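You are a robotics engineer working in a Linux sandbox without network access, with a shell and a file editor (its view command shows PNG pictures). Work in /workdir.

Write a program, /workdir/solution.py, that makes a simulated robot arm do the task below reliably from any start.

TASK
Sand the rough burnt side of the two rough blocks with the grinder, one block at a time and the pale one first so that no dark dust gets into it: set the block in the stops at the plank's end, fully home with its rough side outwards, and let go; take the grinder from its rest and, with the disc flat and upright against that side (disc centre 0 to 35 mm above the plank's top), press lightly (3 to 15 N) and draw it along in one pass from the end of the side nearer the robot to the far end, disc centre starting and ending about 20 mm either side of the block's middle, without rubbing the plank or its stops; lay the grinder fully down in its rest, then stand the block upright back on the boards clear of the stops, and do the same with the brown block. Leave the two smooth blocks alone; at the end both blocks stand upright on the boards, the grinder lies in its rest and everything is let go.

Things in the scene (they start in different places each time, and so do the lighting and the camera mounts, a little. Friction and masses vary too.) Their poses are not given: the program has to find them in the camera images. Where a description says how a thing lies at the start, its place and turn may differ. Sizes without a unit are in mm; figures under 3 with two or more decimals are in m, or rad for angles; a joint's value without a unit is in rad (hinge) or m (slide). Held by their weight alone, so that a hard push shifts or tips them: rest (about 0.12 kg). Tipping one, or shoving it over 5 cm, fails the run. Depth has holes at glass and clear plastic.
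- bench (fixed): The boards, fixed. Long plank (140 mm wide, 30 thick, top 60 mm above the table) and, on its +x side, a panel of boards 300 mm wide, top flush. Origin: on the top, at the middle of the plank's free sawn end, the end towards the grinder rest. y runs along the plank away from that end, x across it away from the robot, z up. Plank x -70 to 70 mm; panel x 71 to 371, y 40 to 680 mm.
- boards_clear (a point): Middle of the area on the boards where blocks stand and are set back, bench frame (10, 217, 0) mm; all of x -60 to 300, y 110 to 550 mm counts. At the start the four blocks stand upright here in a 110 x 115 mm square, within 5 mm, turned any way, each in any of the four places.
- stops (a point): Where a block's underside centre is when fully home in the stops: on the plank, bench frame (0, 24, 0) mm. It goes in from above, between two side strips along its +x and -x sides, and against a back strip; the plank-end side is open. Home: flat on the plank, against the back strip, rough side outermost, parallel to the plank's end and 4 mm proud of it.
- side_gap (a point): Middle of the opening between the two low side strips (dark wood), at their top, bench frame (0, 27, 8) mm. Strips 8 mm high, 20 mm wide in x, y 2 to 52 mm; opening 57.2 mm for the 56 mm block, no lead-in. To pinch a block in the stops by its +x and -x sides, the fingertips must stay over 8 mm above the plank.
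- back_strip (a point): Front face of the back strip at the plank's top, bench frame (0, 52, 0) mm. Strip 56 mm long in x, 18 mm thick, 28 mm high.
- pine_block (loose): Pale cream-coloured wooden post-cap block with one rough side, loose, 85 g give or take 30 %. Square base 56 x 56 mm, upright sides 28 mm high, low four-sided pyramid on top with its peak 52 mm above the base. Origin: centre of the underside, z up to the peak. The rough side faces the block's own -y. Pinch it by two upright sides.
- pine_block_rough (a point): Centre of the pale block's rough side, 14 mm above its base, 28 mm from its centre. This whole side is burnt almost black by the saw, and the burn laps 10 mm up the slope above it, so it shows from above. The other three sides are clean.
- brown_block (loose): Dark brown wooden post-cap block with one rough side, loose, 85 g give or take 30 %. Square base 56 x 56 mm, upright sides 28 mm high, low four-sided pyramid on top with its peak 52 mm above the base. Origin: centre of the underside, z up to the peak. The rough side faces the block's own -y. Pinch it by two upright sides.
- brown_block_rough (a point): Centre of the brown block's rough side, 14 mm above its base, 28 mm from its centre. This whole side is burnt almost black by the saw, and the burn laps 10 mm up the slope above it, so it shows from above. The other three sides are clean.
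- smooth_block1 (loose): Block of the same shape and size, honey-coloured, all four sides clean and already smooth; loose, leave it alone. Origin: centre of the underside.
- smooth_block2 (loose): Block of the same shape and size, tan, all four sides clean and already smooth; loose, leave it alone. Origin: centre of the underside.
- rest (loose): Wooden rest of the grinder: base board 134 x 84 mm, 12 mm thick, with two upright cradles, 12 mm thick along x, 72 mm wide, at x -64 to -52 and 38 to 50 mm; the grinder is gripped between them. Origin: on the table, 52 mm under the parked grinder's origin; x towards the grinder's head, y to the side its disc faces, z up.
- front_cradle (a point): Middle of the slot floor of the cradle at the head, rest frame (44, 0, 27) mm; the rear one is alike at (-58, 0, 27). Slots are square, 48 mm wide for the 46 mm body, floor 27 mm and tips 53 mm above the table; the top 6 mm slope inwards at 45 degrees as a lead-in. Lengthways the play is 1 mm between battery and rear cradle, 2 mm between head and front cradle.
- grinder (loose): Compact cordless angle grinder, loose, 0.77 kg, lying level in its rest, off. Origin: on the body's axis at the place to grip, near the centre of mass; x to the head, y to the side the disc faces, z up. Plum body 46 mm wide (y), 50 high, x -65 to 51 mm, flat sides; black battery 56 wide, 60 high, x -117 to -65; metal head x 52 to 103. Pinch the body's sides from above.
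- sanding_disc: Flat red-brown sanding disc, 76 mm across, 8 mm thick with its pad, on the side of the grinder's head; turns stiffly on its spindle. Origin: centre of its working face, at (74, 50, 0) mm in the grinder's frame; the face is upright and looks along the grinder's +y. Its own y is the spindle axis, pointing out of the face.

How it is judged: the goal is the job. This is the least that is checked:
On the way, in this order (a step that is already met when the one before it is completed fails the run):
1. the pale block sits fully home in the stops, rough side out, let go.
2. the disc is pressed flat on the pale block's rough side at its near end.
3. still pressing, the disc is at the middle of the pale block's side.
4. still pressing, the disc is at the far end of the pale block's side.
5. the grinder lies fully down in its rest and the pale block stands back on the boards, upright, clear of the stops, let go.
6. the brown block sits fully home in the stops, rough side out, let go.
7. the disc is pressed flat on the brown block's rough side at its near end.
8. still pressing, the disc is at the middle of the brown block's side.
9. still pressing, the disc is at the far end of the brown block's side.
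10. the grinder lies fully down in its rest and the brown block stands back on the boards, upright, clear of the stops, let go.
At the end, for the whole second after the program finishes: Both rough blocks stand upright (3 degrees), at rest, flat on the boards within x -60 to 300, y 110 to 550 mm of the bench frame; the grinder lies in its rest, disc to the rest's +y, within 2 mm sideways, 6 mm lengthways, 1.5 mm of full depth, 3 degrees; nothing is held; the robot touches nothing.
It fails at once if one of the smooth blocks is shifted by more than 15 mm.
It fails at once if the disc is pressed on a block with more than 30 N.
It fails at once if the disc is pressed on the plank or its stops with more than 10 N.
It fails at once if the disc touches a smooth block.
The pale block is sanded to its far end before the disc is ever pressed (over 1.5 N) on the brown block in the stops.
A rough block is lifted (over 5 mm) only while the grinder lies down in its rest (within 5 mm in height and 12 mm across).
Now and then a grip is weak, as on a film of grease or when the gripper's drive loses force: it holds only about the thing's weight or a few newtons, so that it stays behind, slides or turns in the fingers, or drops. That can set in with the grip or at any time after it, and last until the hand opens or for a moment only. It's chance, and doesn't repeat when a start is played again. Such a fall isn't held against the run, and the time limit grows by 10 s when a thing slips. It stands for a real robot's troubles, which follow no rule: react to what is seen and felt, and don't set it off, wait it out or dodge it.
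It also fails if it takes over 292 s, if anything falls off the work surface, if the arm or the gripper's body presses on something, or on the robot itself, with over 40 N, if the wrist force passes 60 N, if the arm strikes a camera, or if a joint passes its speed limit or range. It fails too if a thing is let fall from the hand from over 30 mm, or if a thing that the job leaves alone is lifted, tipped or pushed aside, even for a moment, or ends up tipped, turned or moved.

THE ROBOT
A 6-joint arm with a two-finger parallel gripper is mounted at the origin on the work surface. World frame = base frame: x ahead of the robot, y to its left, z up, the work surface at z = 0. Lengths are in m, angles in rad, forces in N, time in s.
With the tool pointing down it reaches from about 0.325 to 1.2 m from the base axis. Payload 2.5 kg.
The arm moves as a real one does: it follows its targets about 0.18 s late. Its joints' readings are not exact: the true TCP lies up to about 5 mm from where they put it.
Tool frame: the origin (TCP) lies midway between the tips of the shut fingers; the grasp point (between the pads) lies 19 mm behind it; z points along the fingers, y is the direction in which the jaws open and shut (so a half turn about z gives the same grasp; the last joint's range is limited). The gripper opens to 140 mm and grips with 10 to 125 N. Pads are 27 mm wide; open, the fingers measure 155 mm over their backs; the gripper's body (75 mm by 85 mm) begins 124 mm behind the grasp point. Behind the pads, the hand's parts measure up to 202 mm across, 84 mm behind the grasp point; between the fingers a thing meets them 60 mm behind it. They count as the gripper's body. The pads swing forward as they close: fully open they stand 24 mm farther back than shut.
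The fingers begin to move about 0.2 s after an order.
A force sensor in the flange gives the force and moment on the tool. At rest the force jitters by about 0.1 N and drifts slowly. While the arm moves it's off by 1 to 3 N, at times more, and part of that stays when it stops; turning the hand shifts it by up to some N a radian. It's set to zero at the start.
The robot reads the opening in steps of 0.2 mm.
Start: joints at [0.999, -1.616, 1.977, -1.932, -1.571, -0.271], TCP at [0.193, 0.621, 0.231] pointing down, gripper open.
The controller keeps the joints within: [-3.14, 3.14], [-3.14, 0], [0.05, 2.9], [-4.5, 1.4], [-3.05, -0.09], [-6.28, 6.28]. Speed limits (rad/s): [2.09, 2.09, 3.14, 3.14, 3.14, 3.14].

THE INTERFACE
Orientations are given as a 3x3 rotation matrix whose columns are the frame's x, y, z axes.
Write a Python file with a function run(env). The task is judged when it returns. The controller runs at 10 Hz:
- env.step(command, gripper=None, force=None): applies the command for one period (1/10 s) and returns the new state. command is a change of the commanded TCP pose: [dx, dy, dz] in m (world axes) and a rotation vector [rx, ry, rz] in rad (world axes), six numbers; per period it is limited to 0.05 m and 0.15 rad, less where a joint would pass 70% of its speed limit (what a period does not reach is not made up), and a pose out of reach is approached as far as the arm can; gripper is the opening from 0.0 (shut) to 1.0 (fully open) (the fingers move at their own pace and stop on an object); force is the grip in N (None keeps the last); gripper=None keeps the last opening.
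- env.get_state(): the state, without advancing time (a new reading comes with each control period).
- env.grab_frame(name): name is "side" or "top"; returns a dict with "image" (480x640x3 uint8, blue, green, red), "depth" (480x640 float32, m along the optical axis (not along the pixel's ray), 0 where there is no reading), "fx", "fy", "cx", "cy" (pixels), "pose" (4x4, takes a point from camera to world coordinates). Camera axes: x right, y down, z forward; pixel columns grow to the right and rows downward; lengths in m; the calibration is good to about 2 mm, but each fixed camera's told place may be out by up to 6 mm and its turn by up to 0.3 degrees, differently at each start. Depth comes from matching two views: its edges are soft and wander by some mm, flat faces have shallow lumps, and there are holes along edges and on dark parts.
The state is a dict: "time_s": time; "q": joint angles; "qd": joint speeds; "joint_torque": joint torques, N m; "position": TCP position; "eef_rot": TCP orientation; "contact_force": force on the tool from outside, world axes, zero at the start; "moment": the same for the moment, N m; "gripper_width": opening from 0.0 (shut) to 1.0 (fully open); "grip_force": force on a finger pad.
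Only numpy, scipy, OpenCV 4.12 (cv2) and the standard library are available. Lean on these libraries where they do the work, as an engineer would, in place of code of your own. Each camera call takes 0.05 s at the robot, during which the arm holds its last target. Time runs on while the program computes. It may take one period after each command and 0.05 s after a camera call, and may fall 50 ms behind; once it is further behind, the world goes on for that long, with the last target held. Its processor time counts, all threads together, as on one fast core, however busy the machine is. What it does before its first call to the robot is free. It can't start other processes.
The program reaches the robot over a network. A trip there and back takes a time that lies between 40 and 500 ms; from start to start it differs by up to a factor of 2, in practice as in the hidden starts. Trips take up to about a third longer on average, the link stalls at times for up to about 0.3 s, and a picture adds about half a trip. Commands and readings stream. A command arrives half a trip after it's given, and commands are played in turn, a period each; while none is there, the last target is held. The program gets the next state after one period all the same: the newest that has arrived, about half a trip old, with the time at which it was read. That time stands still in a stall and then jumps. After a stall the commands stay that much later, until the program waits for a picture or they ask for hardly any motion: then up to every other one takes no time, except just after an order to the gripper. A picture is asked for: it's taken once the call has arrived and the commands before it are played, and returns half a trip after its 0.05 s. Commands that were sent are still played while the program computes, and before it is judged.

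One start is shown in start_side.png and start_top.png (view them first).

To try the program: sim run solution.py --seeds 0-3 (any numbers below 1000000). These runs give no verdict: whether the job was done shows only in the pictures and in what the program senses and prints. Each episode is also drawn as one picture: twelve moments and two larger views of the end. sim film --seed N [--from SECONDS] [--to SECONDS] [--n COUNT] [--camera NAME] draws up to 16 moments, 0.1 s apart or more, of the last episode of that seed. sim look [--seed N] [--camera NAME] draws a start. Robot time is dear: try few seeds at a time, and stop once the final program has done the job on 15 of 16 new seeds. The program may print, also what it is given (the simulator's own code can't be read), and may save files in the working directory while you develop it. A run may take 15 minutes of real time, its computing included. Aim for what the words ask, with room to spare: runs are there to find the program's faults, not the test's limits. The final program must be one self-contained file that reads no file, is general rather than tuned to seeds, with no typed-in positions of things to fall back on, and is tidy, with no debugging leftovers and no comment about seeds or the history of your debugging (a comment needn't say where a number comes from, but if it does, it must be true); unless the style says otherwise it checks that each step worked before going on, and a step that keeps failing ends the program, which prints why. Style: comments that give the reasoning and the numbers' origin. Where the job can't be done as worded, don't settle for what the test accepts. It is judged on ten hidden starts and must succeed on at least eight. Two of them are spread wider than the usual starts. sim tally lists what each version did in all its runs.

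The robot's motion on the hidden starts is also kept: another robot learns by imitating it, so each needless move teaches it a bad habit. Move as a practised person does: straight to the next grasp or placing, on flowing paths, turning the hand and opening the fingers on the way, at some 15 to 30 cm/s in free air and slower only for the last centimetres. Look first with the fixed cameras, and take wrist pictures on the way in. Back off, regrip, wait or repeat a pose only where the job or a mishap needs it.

View /workdir/start_side.png

View /workdir/start_top.png

```bash
cd /workdir; ls -la; sim --help; sim run --help; sim look --help; sim film --help; nproc; python3 -V
```

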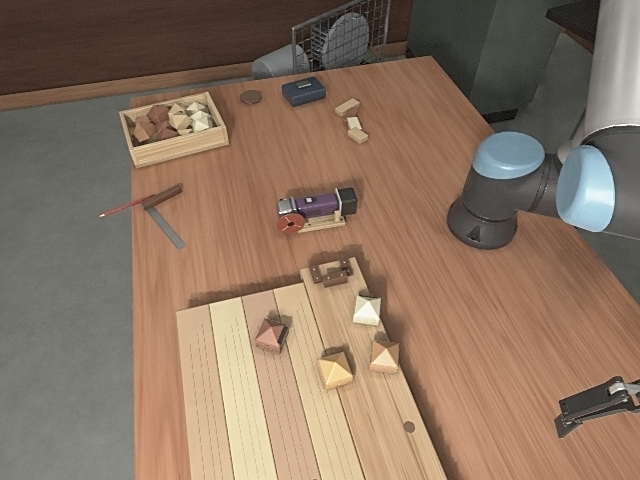

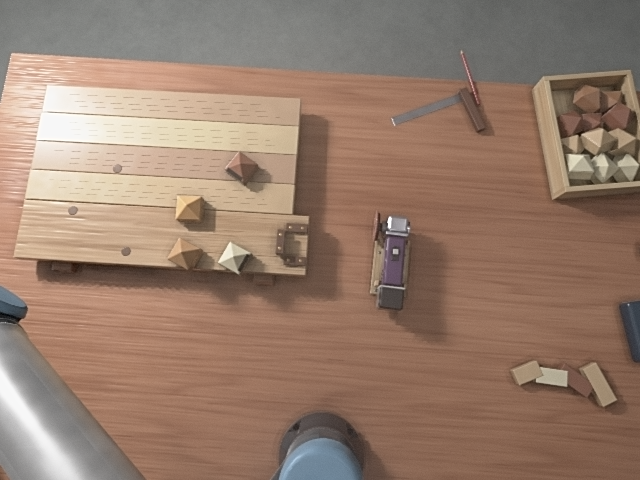

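```text
total 820
drwxr-xr-x  3 agent agent   4096 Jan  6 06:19 .
drwxr-xr-x 23 root  root    4096 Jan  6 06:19 ..
drwxr-xr-x  2 agent agent   4096 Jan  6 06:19 pics
-rw-r--r--  1 agent agent 433284 Jan  1  1970 start_side.png
-rw-r--r--  1 agent agent 389572 Jan  1  1970 start_top.png
usage: sim [-h] {run,look,film,tally} ...

positional arguments:
  {run,look,film,tally}

options:
  -h, --help            show this help message and exit
usage: sim run [-h] [--seeds SEEDS] [--film] program

positional arguments:
  program

options:
  -h, --help     show this help message and exit
  --seeds SEEDS
  --film
usage: sim look [-h] [--seed SEED] [--camera CAMERA]

options:
  -h, --help       show this help message and exit
  --seed SEED
  --camera CAMERA
usage: sim film [-h] [--seed SEED] [--from START] [--to STOP] [--n N]
                [--camera CAMERA]

options:
  -h, --help       show this help message and exit
  --seed SEED
  --from START
  --to STOP
  --n N
  --camera CAMERA
4
Python 3.13.15
```

```bash
cd /workdir; mkdir -p data; cat > cap.py <<'E'
import numpy as np, pickle, time, os
def run(env):
    s=env.get_state()
    print(s)
    fr={}
    for n in ['top','side','top','side']:
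        f=env.grab_frame(n); fr.setdefault(n,[]).append(f)
        print(env.get_state()['time_s'])
    k=len(os.listdir('/workdir/data'))
    name='/workdir/data/cap_%d.pkl'%int(time.time()*1000)
    pickle.dump(fr,open(name,'wb')); print(name)
    print(fr['top'][0]['pose'],fr['side'][0]['pose'],[(fr[n][0]['fx'],fr[n][0]['cx']) for n in fr])
E
time sim run cap.py --seeds 0-7; ls data pics; sim tally
```

```text
seed 0: ran (2.21 s)
  peaks (forces smoothed over 0.04 s; joint_speed as a share of its limit): {'wrist_N': 0.03, 'joint_speed': 0.0}
  printed:
    {'time_s': 0.0, 'q': array([ 0.9989863 , -1.61630734,  1.97742608, -1.93189485, -1.57080056,
           -0.27103562]), 'qd': array([ 0.00125868, -0.00080027, -0.00256299, -0.00117994, -0.00224336,
            0.00013084]), 'joint_torque': array([ 3.92132139e-03, -3.97365019e+01, -4.47863709e+01, -4.27090341e+00,
           -8.26149045e-03,  2.40913527e-03]), 'position': array([0.19259301, 0.62080979, 0.23120053]), 'eef_rot': array([[ 2.96259936e-01,  9.55107350e-01, -7.37682184e-06],
           [ 9.55107350e-01, -2.96259936e-01, -1.92935678e-05],
           [-2.06128852e-05, -1.32974558e-06, -1.00000000e+00]]), 'contact_force': array([0., 0., 0.]), 'moment': array([-2.93480876e-05, -4.12936968e-04,  2.49789866e-04]), 'grip_force': 0.0, 'gripper_width': 0.9997499999999999}
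    0.1667
    0.3917
    0.625
    0.85
    /workdir/data/cap_1799216375539.pkl
    [[-0.02562635 -0.97798168  0.20711136  0.26078863]
     [-0.99966907  0.02553525 -0.00311359  0.01636757]
     [-0.00224361 -0.20712261 -0.97831242  1.19027858]
     [ 0.          0.          0.          1.        ]] [[-0.97163862  0.17146159 -0.16284752  0.6835996 ]
     [ 0.23600516  0.74632581 -0.6223338   0.72340676]
     [ 0.01483096 -0.6431164  -0.7656248   0.94370129]
     [ 0.          0.          0.          1.        ]] [(493.8464864075895, 317.6483917817934), (459.03170871404376, 319.29966033457487)]
seed 1: ran (2.11 s)
  peaks (forces smoothed over 0.04 s; joint_speed as a share of its limit): {'wrist_N': 0.03, 'joint_speed': 0.0}
  printed:
    {'time_s': 0.0, 'q': array([ 0.99900288, -1.61629215,  1.97740296, -1.93191135, -1.57079588,
           -0.27099177]), 'qd': array([-0.00052438,  0.00045665, -0.00218269, -0.00021413,  0.00271832,
            0.00238064]), 'joint_torque': array([ 5.25926100e-03, -3.97445924e+01, -4.47833173e+01, -4.26998715e+00,
           -1.44364800e-03,  5.68672138e-03]), 'position': array([0.19259197, 0.62083047, 0.23120812]), 'eef_rot': array([[ 2.96285985e-01,  9.55099270e-01,  1.90494284e-06],
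           [ 9.55099270e-01, -2.96285985e-01,  3.78422241e-06],
           [ 4.17871592e-06,  6.98197449e-07, -1.00000000e+00]]), 'contact_force': array([0., 0., 0.]), 'moment': array([0.00478617, 0.0031906 , 0.00180348]), 'grip_force': 0.0, 'gripper_width': 0.9997499999999999}
    0.1583
    0.3583
    0.5583
    0.7583
    /workdir/data/cap_1799216375505.pkl
    [[-4.01689812e-02 -9.75805499e-01  2.14918777e-01  2.43282604e-01]
     [-9.99146903e-01  4.12908140e-02  7.30928517e-04  2.69401188e-02]
     [-9.58741532e-03 -2.14706070e-01 -9.76631653e-01  1.21133798e+00]
     [ 0.00000000e+00  0.00000000e+00  0.00000000e+00  1.00000000e+00]] [[-0.96200316  0.21840247 -0.16386055  0.6831663 ]
     [ 0.27268258  0.7378759  -0.61740049  0.73773567]
     [-0.01393304 -0.63862314 -0.76939349  0.95811964]
     [ 0.          0.          0.          1.        ]] [(493.8464864075895, 317.6483917817934), (459.03170871404376, 319.29966033457487)]
seed 2: ran (2.16 s)
  peaks (forces smoothed over 0.04 s; joint_speed as a share of its limit): {'wrist_N': 0.03, 'joint_speed': 0.0}
  printed:
    {'time_s': 0.0, 'q': array([ 0.99902519, -1.61629158,  1.97741362, -1.93189639, -1.57081392,
           -0.27097847]), 'qd': array([-0.00084592, -0.00115319,  0.0016588 ,  0.00082349,  0.00146895,
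           -0.0017651 ]), 'joint_torque': array([ 3.94348576e-03, -3.97500309e+01, -4.47866120e+01, -4.27102641e+00,
           -7.70165413e-03, -4.50308539e-03]), 'position': array([0.19257743, 0.6208217 , 0.231199  ]), 'eef_rot': array([[ 2.96277375e-01,  9.55101941e-01,  2.90307432e-06],
           [ 9.55101940e-01, -2.96277375e-01, -2.79978949e-05],
           [-2.58807285e-05,  1.10678747e-05, -1.00000000e+00]]), 'contact_force': array([0., 0., 0.]), 'moment': array([-7.34732052e-05,  6.95326555e-04,  5.24341202e-04]), 'grip_force': 0.0, 'gripper_width': 0.9997499999999999}
    0.1583
    0.375
    0.5833
    0.8083
    /workdir/data/cap_1799216375520.pkl
    [[-0.10532308 -0.97191994  0.21042499  0.254712  ]
     [-0.99443528  0.1024376  -0.02459705  0.04389543]
     [ 0.00235093 -0.21184467 -0.97730052  1.21664738]
     [ 0.          0.          0.          1.        ]] [[-0.97594796  0.16721915 -0.13986898  0.67943974]
     [ 0.21799667  0.75369348 -0.62001902  0.74166691]
     [ 0.00173928 -0.63559727 -0.77201883  0.97987628]
     [ 0.          0.          0.          1.        ]] [(493.8464864075895, 317.6483917817934), (459.03170871404376, 319.29966033457487)]
seed 3: ran (2.52 s)
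  peaks (forces smoothed over 0.04 s; joint_speed as a share of its limit): {'wrist_N': 0.03, 'joint_speed': 0.0}
  printed:
    {'time_s': 0.0, 'q': array([ 0.99900911, -1.61629456,  1.97739706, -1.93189828, -1.57077357,
           -0.27100051]), 'qd': array([-0.00127055,  0.00129042,  0.00030131,  0.00133676, -0.00060278,
           -0.0011596 ]), 'joint_torque': array([-1.22041666e-03, -3.97591682e+01, -4.47880020e+01, -4.26410452e+00,
           -4.79019999e-03, -9.43564222e-04]), 'position': array([0.19258051, 0.62083474, 0.23121192]), 'eef_rot': array([[ 2.96271686e-01,  9.55103705e-01, -1.94354957e-05],
           [ 9.55103705e-01, -2.96271686e-01,  1.18553626e-05],
           [ 5.56491365e-06, -2.20753223e-05, -1.00000000e+00]]), 'contact_force': array([0., 0., 0.]), 'moment': array([-0.00376789,  0.00059016,  0.00287236]), 'grip_force': 0.0, 'gripper_width': 0.9997499999999999}
    0.2167
    0.525
    0.825
    1.1333
    /workdir/data/cap_1799216375590.pkl
    [[ 0.02305147 -0.98328029  0.18063362  0.26774172]
     [-0.99971564 -0.02156847  0.01017013  0.02709717]
     [-0.0061041  -0.1808167  -0.98349787  1.21755772]
     [ 0.          0.          0.          1.        ]] [[-0.97276521  0.1704868  -0.15704171  0.66314604]
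     [ 0.23175112  0.72818369 -0.64501157  0.74726111]
     [ 0.00438925 -0.66383941 -0.74786227  0.94439684]
     [ 0.          0.          0.          1.        ]] [(493.8464864075895, 317.6483917817934), (459.03170871404376, 319.29966033457487)]
seed 4: ran (2.22 s)
  peaks (forces smoothed over 0.04 s; joint_speed as a share of its limit): {'wrist_N': 0.03, 'joint_speed': 0.0}
  printed:
    {'time_s': 0.0, 'q': array([ 0.99900678, -1.61629145,  1.97740894, -1.93188498, -1.57079242,
           -0.27100164]), 'qd': array([-0.0003125 ,  0.0006127 , -0.00071427, -0.00125775, -0.00128349,
            0.00074418]), 'joint_torque': array([ 2.86749820e-03, -3.97548180e+01, -4.47880296e+01, -4.26857971e+00,
           -1.32193679e-02, -3.43502563e-03]), 'position': array([0.19258155, 0.6208211 , 0.23120061]), 'eef_rot': array([[ 2.96272830e-01,  9.55103350e-01, -1.88853803e-05],
           [ 9.55103350e-01, -2.96272831e-01, -2.21332313e-05],
           [-2.67347485e-05, -1.14800149e-05, -1.00000000e+00]]), 'contact_force': array([0., 0., 0.]), 'moment': array([ 0.00066839, -0.00125012,  0.00584995]), 'grip_force': 0.0, 'gripper_width': 0.9997499999999999}
    0.175
    0.4
    0.625
    0.8583
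    /workdir/data/cap_1799216379492.pkl
    [[ 0.08766547 -0.97252846  0.21564589  0.24433867]
     [-0.99614286 -0.08640403  0.01528875  0.01383722]
     [ 0.00376393 -0.21615441 -0.97635194  1.21472684]
     [ 0.          0.          0.          1.        ]] [[-0.9549139   0.22516711 -0.19349216  0.6987995 ]
     [ 0.29682712  0.73673807 -0.60754479  0.71059254]
     [ 0.00575393 -0.63758668 -0.77035713  0.97266244]
     [ 0.          0.          0.          1.        ]] [(493.8464864075895, 317.6483917817934), (459.03170871404376, 319.29966033457487)]
seed 5: ran (2.23 s)
  peaks (forces smoothed over 0.04 s; joint_speed as a share of its limit): {'wrist_N': 0.03, 'joint_speed': 0.0}
  printed:
    {'time_s': 0.0, 'q': array([ 0.99901036, -1.61630903,  1.97740463, -1.93192356, -1.57078927,
           -0.27102247]), 'qd': array([ 6.69944576e-04,  2.72335601e-03, -1.23792812e-03, -2.40816264e-03,
            7.01266887e-04,  9.02963667e-05]), 'joint_torque': array([ 3.47777857e-03, -3.97661259e+01, -4.47942094e+01, -4.26573600e+00,
           -1.48753058e-02,  2.81363628e-03]), 'position': array([0.19258673, 0.62083539, 0.23121907]), 'eef_rot': array([[ 2.96249517e-01,  9.55110582e-01,  1.11867175e-05],
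           [ 9.55110581e-01, -2.96249517e-01,  3.04193578e-05],
           [ 3.23679101e-05,  1.67283217e-06, -9.99999999e-01]]), 'contact_force': array([0., 0., 0.]), 'moment': array([-0.00562993, -0.00198011, -0.00048031]), 'grip_force': 0.0, 'gripper_width': 0.9997499999999999}
    0.175
    0.4
    0.6333
    0.8667
    /workdir/data/cap_1799216379495.pkl
    [[-0.10799047 -0.97315646  0.20323524  0.25323589]
     [-0.99414766  0.10630876 -0.01920637  0.03878322]
     [-0.00291488 -0.20411995 -0.97894155  1.2023997 ]
     [ 0.          0.          0.          1.        ]] [[-0.96581134  0.20803773 -0.15468926  0.66619142]
     [ 0.25867437  0.7337271  -0.6282771   0.73442467]
     [-0.01720564 -0.6468113  -0.76245598  0.96356471]
     [ 0.          0.          0.          1.        ]] [(493.8464864075895, 317.6483917817934), (459.03170871404376, 319.29966033457487)]
seed 6: ran (2.09 s)
  peaks (forces smoothed over 0.04 s; joint_speed as a share of its limit): {'wrist_N': 0.03, 'joint_speed': 0.0}
  printed:
    {'time_s': 0.0, 'q': array([ 0.99898481, -1.61631175,  1.97740403, -1.93190539, -1.57081943,
           -0.27098133]), 'qd': array([-0.00142459,  0.00222518,  0.00020909, -0.00146134, -0.00091946,
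            0.00093654]), 'joint_torque': array([ 9.48964204e-04, -3.97554692e+01, -4.47870202e+01, -4.26279784e+00,
           -1.79694489e-03,  2.70009798e-03]), 'position': array([0.1926083 , 0.62081925, 0.23121898]), 'eef_rot': array([[ 2.96313212e-01,  9.55090823e-01,  2.85102716e-05],
           [ 9.55090823e-01, -2.96313213e-01,  1.61435241e-06],
           [ 9.98982335e-06,  2.67515448e-05, -1.00000000e+00]]), 'contact_force': array([0., 0., 0.]), 'moment': array([ 0.00069635, -0.00376764,  0.00259793]), 'grip_force': 0.0, 'gripper_width': 0.9997499999999999}
    0.15
    0.3417
    0.5417
    0.7417
    /workdir/data/cap_1799216379395.pkl
    [[ 0.01257165 -0.98143604  0.19137726  0.28040251]
     [-0.99991417 -0.01304506 -0.00121395  0.01278541]
     [ 0.00368794 -0.19134557 -0.9815158   1.20480859]
     [ 0.          0.          0.          1.        ]] [[-0.96659418  0.18482068 -0.17758662  0.68375161]
     [ 0.25590962  0.73468986 -0.62828423  0.72396884]
     [ 0.01435117 -0.65274201 -0.75744433  0.95696279]
     [ 0.          0.          0.          1.        ]] [(493.8464864075895, 317.6483917817934), (459.03170871404376, 319.29966033457487)]
seed 7: ran (2.13 s)
  peaks (forces smoothed over 0.04 s; joint_speed as a share of its limit): {'wrist_N': 0.03, 'joint_speed': 0.0}
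  printed:
    {'time_s': 0.0, 'q': array([ 0.99899088, -1.61629089,  1.9774005 , -1.93192993, -1.57079229,
           -0.2710171 ]), 'qd': array([-1.05888745e-03,  9.95267423e-05,  1.55368951e-04,  1.25395198e-04,
            2.04460910e-03, -1.35960176e-03]), 'joint_torque': array([ 2.70729302e-03, -3.97485130e+01, -4.47920210e+01, -4.25691387e+00,
           -1.24291872e-02, -8.63902857e-03]), 'position': array([0.19260273, 0.6208357 , 0.23121117]), 'eef_rot': array([[ 2.96273248e-01,  9.55103221e-01,  9.58528946e-06],
           [ 9.55103220e-01, -2.96273248e-01,  2.23567657e-05],
           [ 2.41928838e-05,  2.53122924e-06, -1.00000000e+00]]), 'contact_force': array([0., 0., 0.]), 'moment': array([ 0.00443988, -0.00154756, -0.00409936]), 'grip_force': 0.0, 'gripper_width': 0.9997499999999999}
    0.1583
    0.3667
    0.575
    0.7833
    /workdir/data/cap_1799216379435.pkl
    [[ 0.10866766 -0.96954405  0.21948955  0.24007889]
     [-0.99405295 -0.10755483  0.01704987  0.01751304]
     [ 0.00707656 -0.22003701 -0.97546586  1.19535423]
     [ 0.          0.          0.          1.        ]] [[-0.96019405  0.22953344 -0.15919106  0.66515873]
     [ 0.27874128  0.7502334  -0.59954411  0.71914737]
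     [-0.01818497 -0.62005181 -0.78435009  0.96413697]
     [ 0.          0.          0.          1.        ]] [(493.8464864075895, 317.6483917817934), (459.03170871404376, 319.29966033457487)]
8 run
data:
cap_1799216375505.pkl
cap_1799216375520.pkl
cap_1799216375539.pkl
cap_1799216375590.pkl
cap_1799216379395.pkl
cap_1799216379435.pkl
cap_1799216379492.pkl
cap_1799216379495.pkl

pics:
version 1, cap.py: 8 runs, on seeds 0-7; peak wrist force 0 N, highest fall 0 mm, largest shift of a thing to be left alone 0 mm
The program as it stands hasn't run.

real	0m8.060s
user	0m0.022s
sys	0m0.004s
```

```bash
cd /workdir/data; mv cap_1799216375539.pkl s0.pkl; mv cap_1799216375505.pkl s1.pkl; mv cap_1799216375520.pkl s2.pkl; mv cap_1799216375590.pkl s3.pkl; mv cap_1799216379492.pkl s4.pkl; mv cap_1799216379495.pkl s5.pkl; mv cap_1799216379395.pkl s6.pkl; mv cap_1799216379435.pkl s7.pkl; cd ..
cat > v1.py <<'E'
import pickle,cv2,numpy as np
F=[pickle.load(open(f'data/s{i}.pkl','rb')) for i in range(8)]
for n in ['top','side']:
    ims=[f[n][0]['image'] for f in F]
    cv2.imwrite(f'all_{n}.png',np.vstack([np.hstack(ims[i*3:i*3+3]) if i<2 else np.hstack(ims[6:]+[ims[0]*0]) for i in range(3)]))
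def cloud(f):
    v,u=np.mgrid[:480,:640]; d=f['depth']
    P=np.stack([(u-f['cx'])/f['fx']*d,(v-f['cy'])/f['fy']*d,d],-1)
    return P@f['pose'][:3,:3].T+f['pose'][:3,3]
o=[]
for n in ['top','side']:
    f=F[0][n][0]; z=cloud(f)[...,2]
    c=cv2.applyColorMap(np.clip((z+.01)/.13*255,0,255).astype(np.uint8),cv2.COLORMAP_TURBO); c[f['depth']==0]=0
    o.append(cv2.resize(c,None,fx=1.5,fy=1.5,interpolation=0))
    d=f['depth']-F[0][n][1]['depth']; m=(f['depth']>0)&(F[0][n][1]['depth']>0)
    print(np.percentile(abs(d[m]),[50,90]), np.std(f['image'].astype(float)-F[0][n][1]['image']))
cv2.imwrite('d.png',np.hstack(o))
E
python3 v1.py; python3 -c "import matplotlib; print(1)"
```

View /workdir/all_top.png

View /workdir/all_side.png

View /workdir/d.png

```text
[0.00263357 0.00751232] 2.5728500749173837
[0.00326049 0.01428509] 2.627249371582909
Traceback (most recent call last):
  File "<string>", line 1, in <module>
    import matplotlib; print(1)
    ^^^^^^^^^^^^^^^^^
ModuleNotFoundError: No module named 'matplotlib'
```

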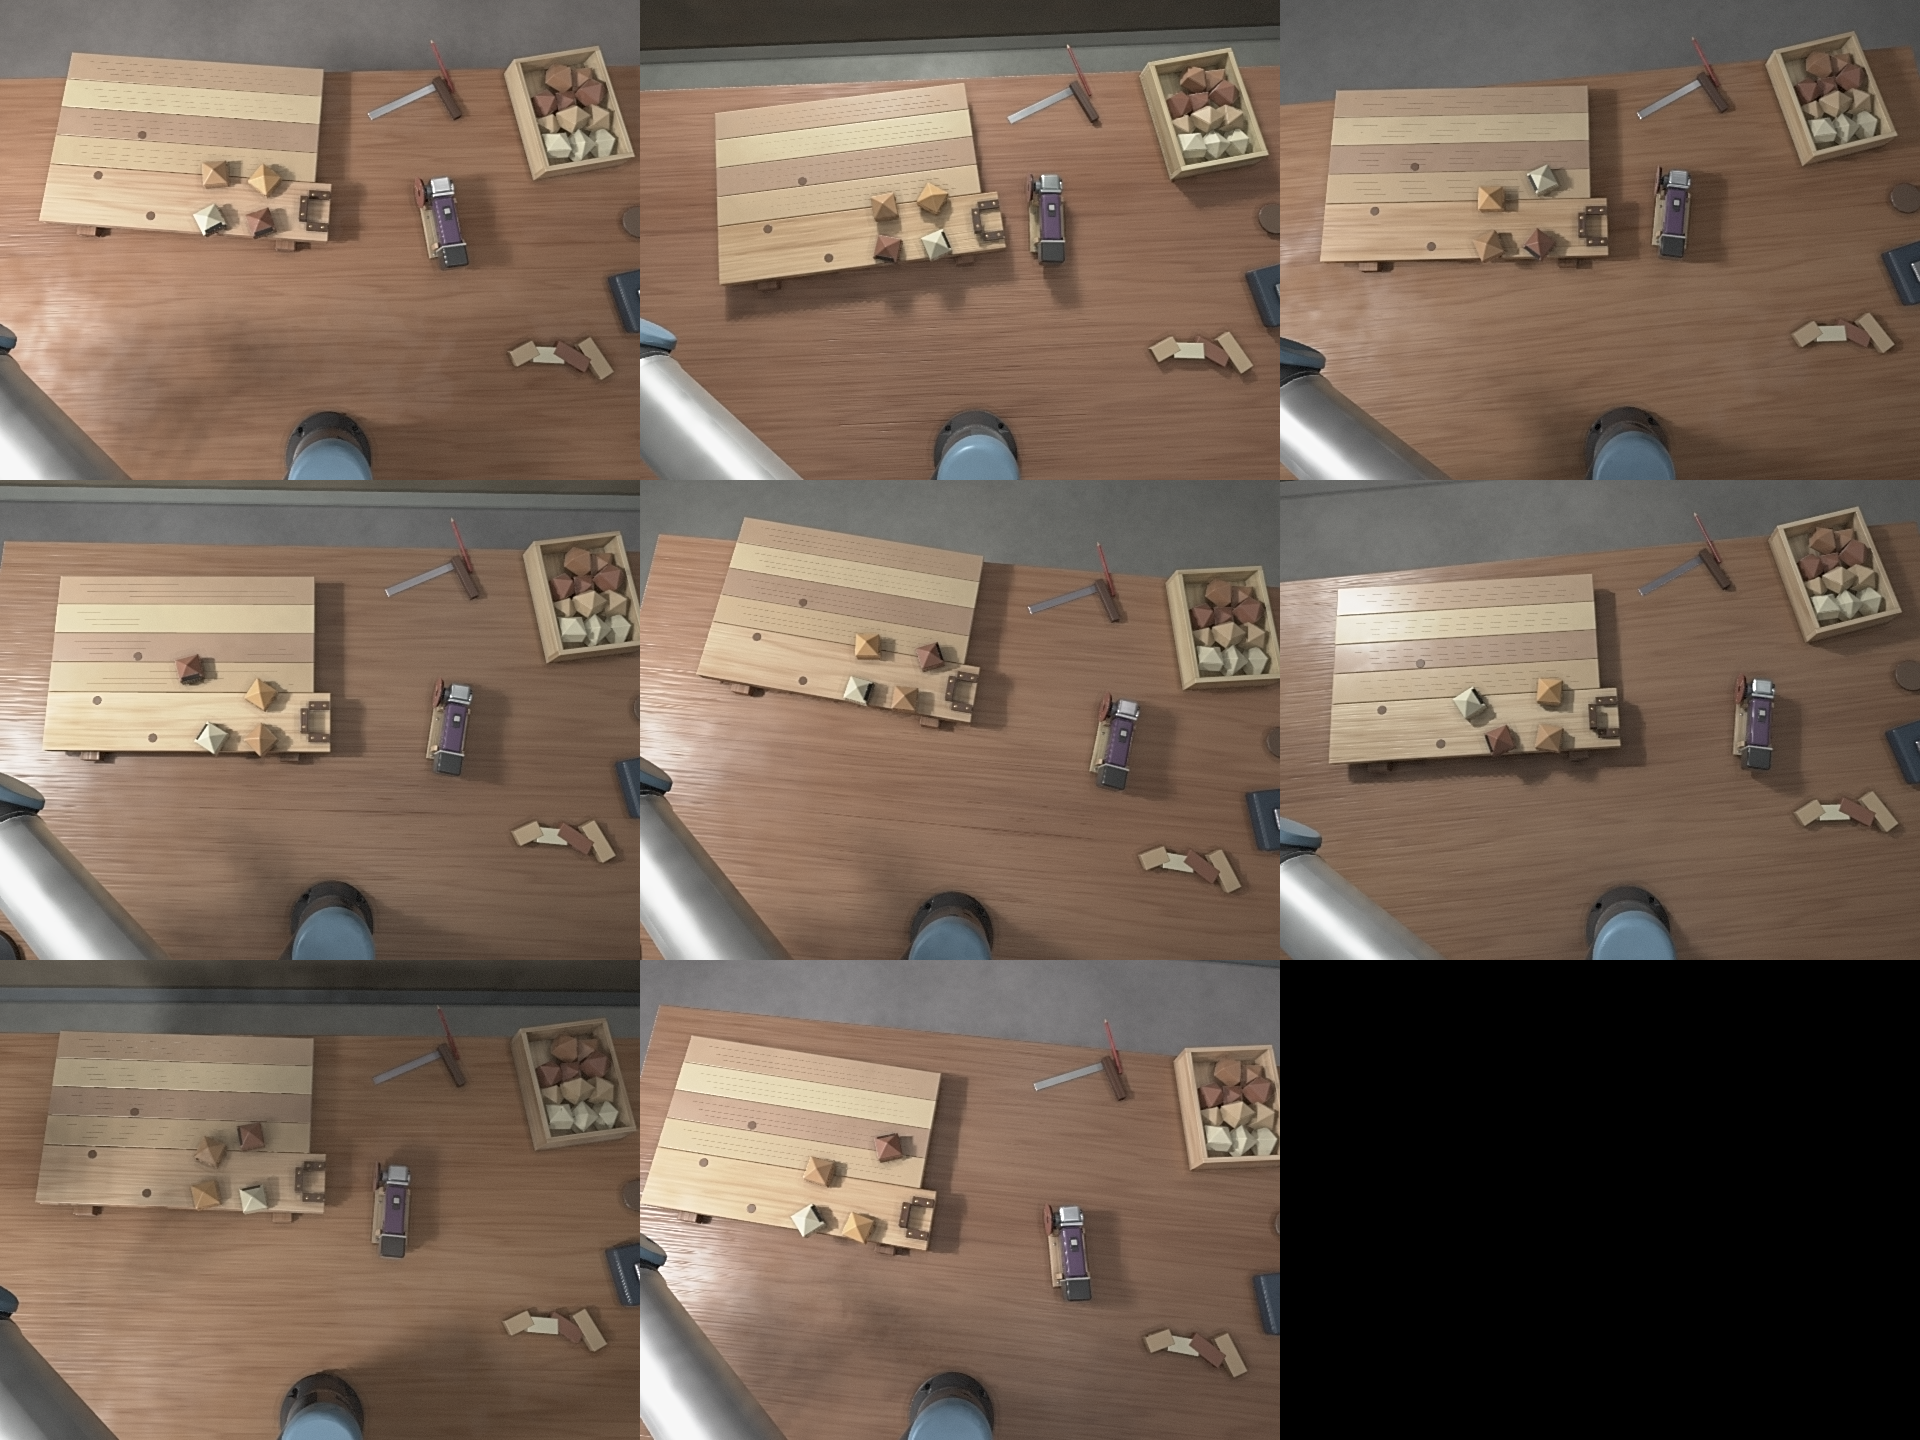

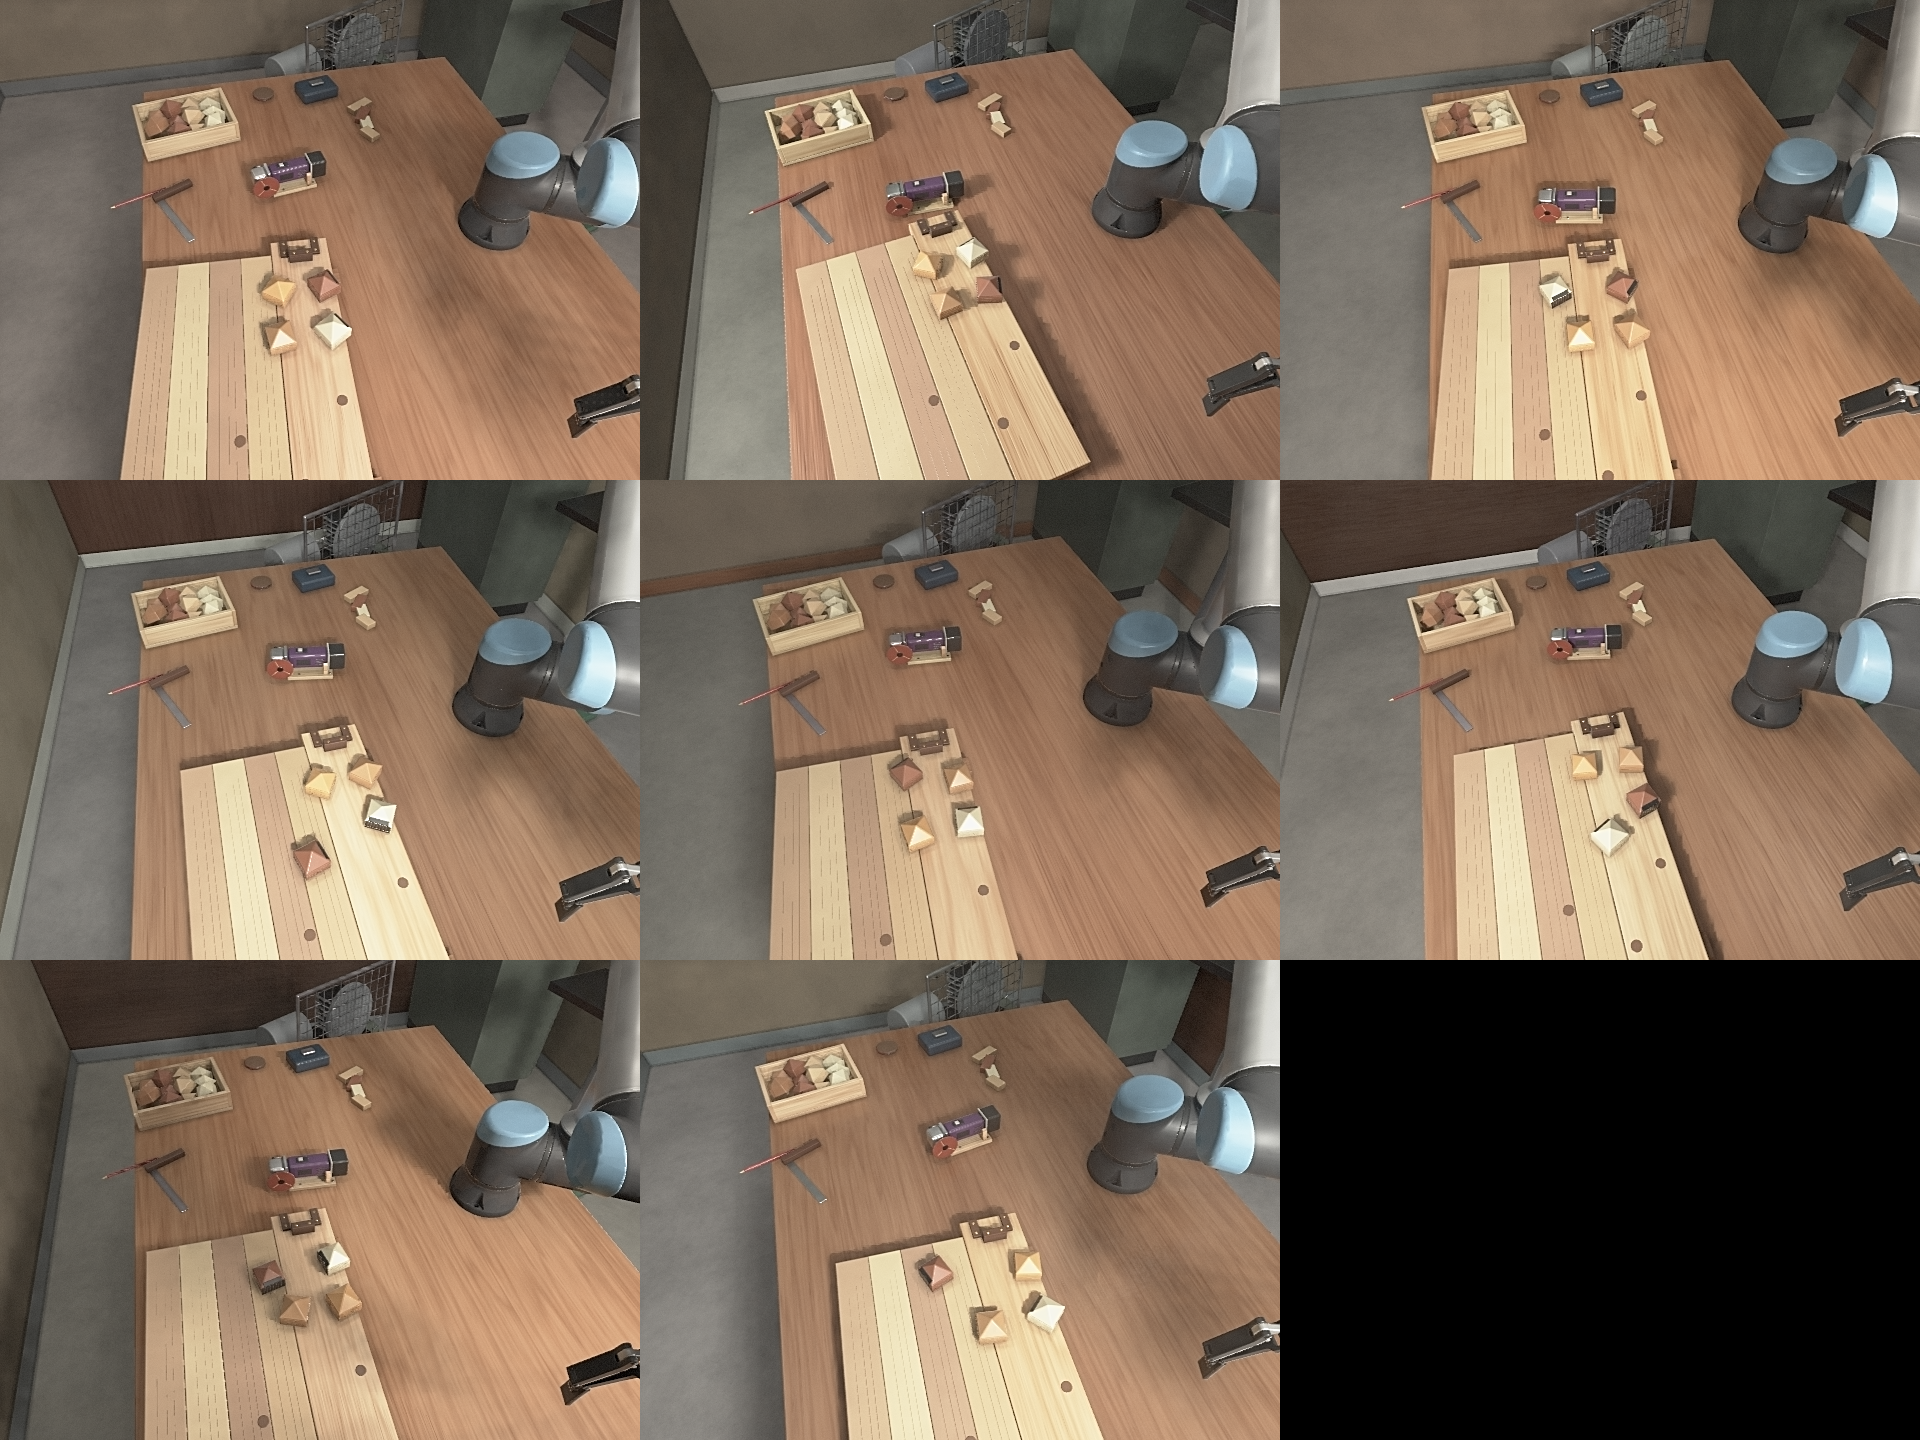

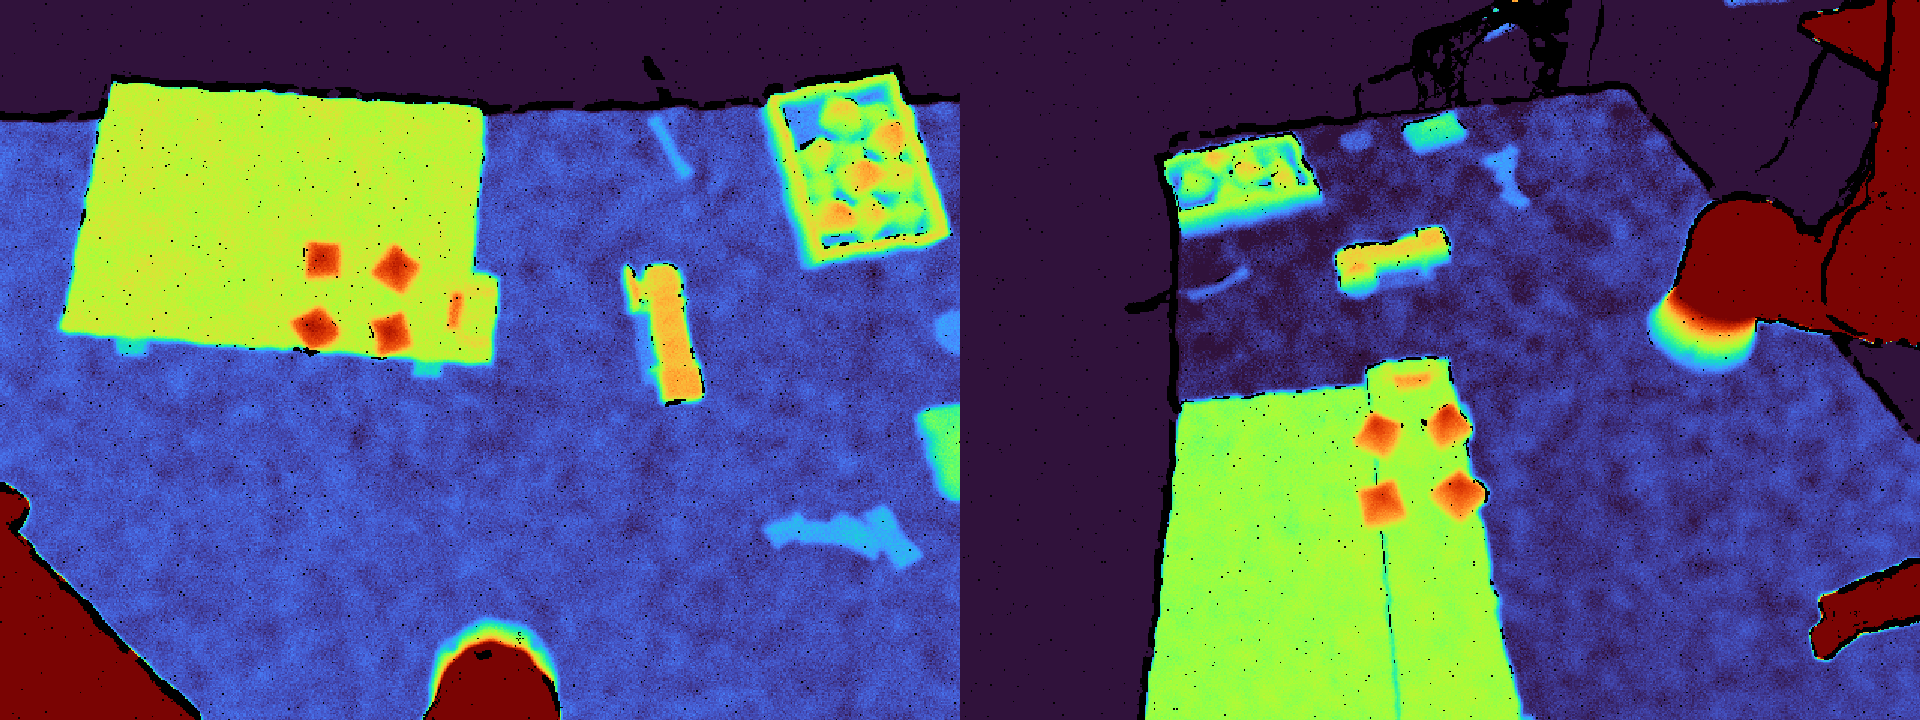

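```bash
cd /workdir; cat > v2.py <<'E'
import pickle,cv2,numpy as np
F=[pickle.load(open(f'data/s{i}.pkl','rb')) for i in range(8)]
def crop(i,n,x,y,w,h,s=6):
    im=np.mean([f['image'] for f in F[i][n]],0).astype(np.uint8)
    return cv2.resize(im[y:y+h,x:x+w],None,fx=s,fy=s,interpolation=cv2.INTER_CUBIC)
cv2.imwrite('z1.png',np.vstack([crop(0,'top',180,150,310,125),crop(6,'top',150,150,310,150)]))
cv2.imwrite('z2.png',np.hstack([crop(0,'side',230,135,140,230,6),crop(6,'side',230,160,140,230,6)]))
E
python3 v2.py
```

View /workdir/z1.png

View /workdir/z2.png

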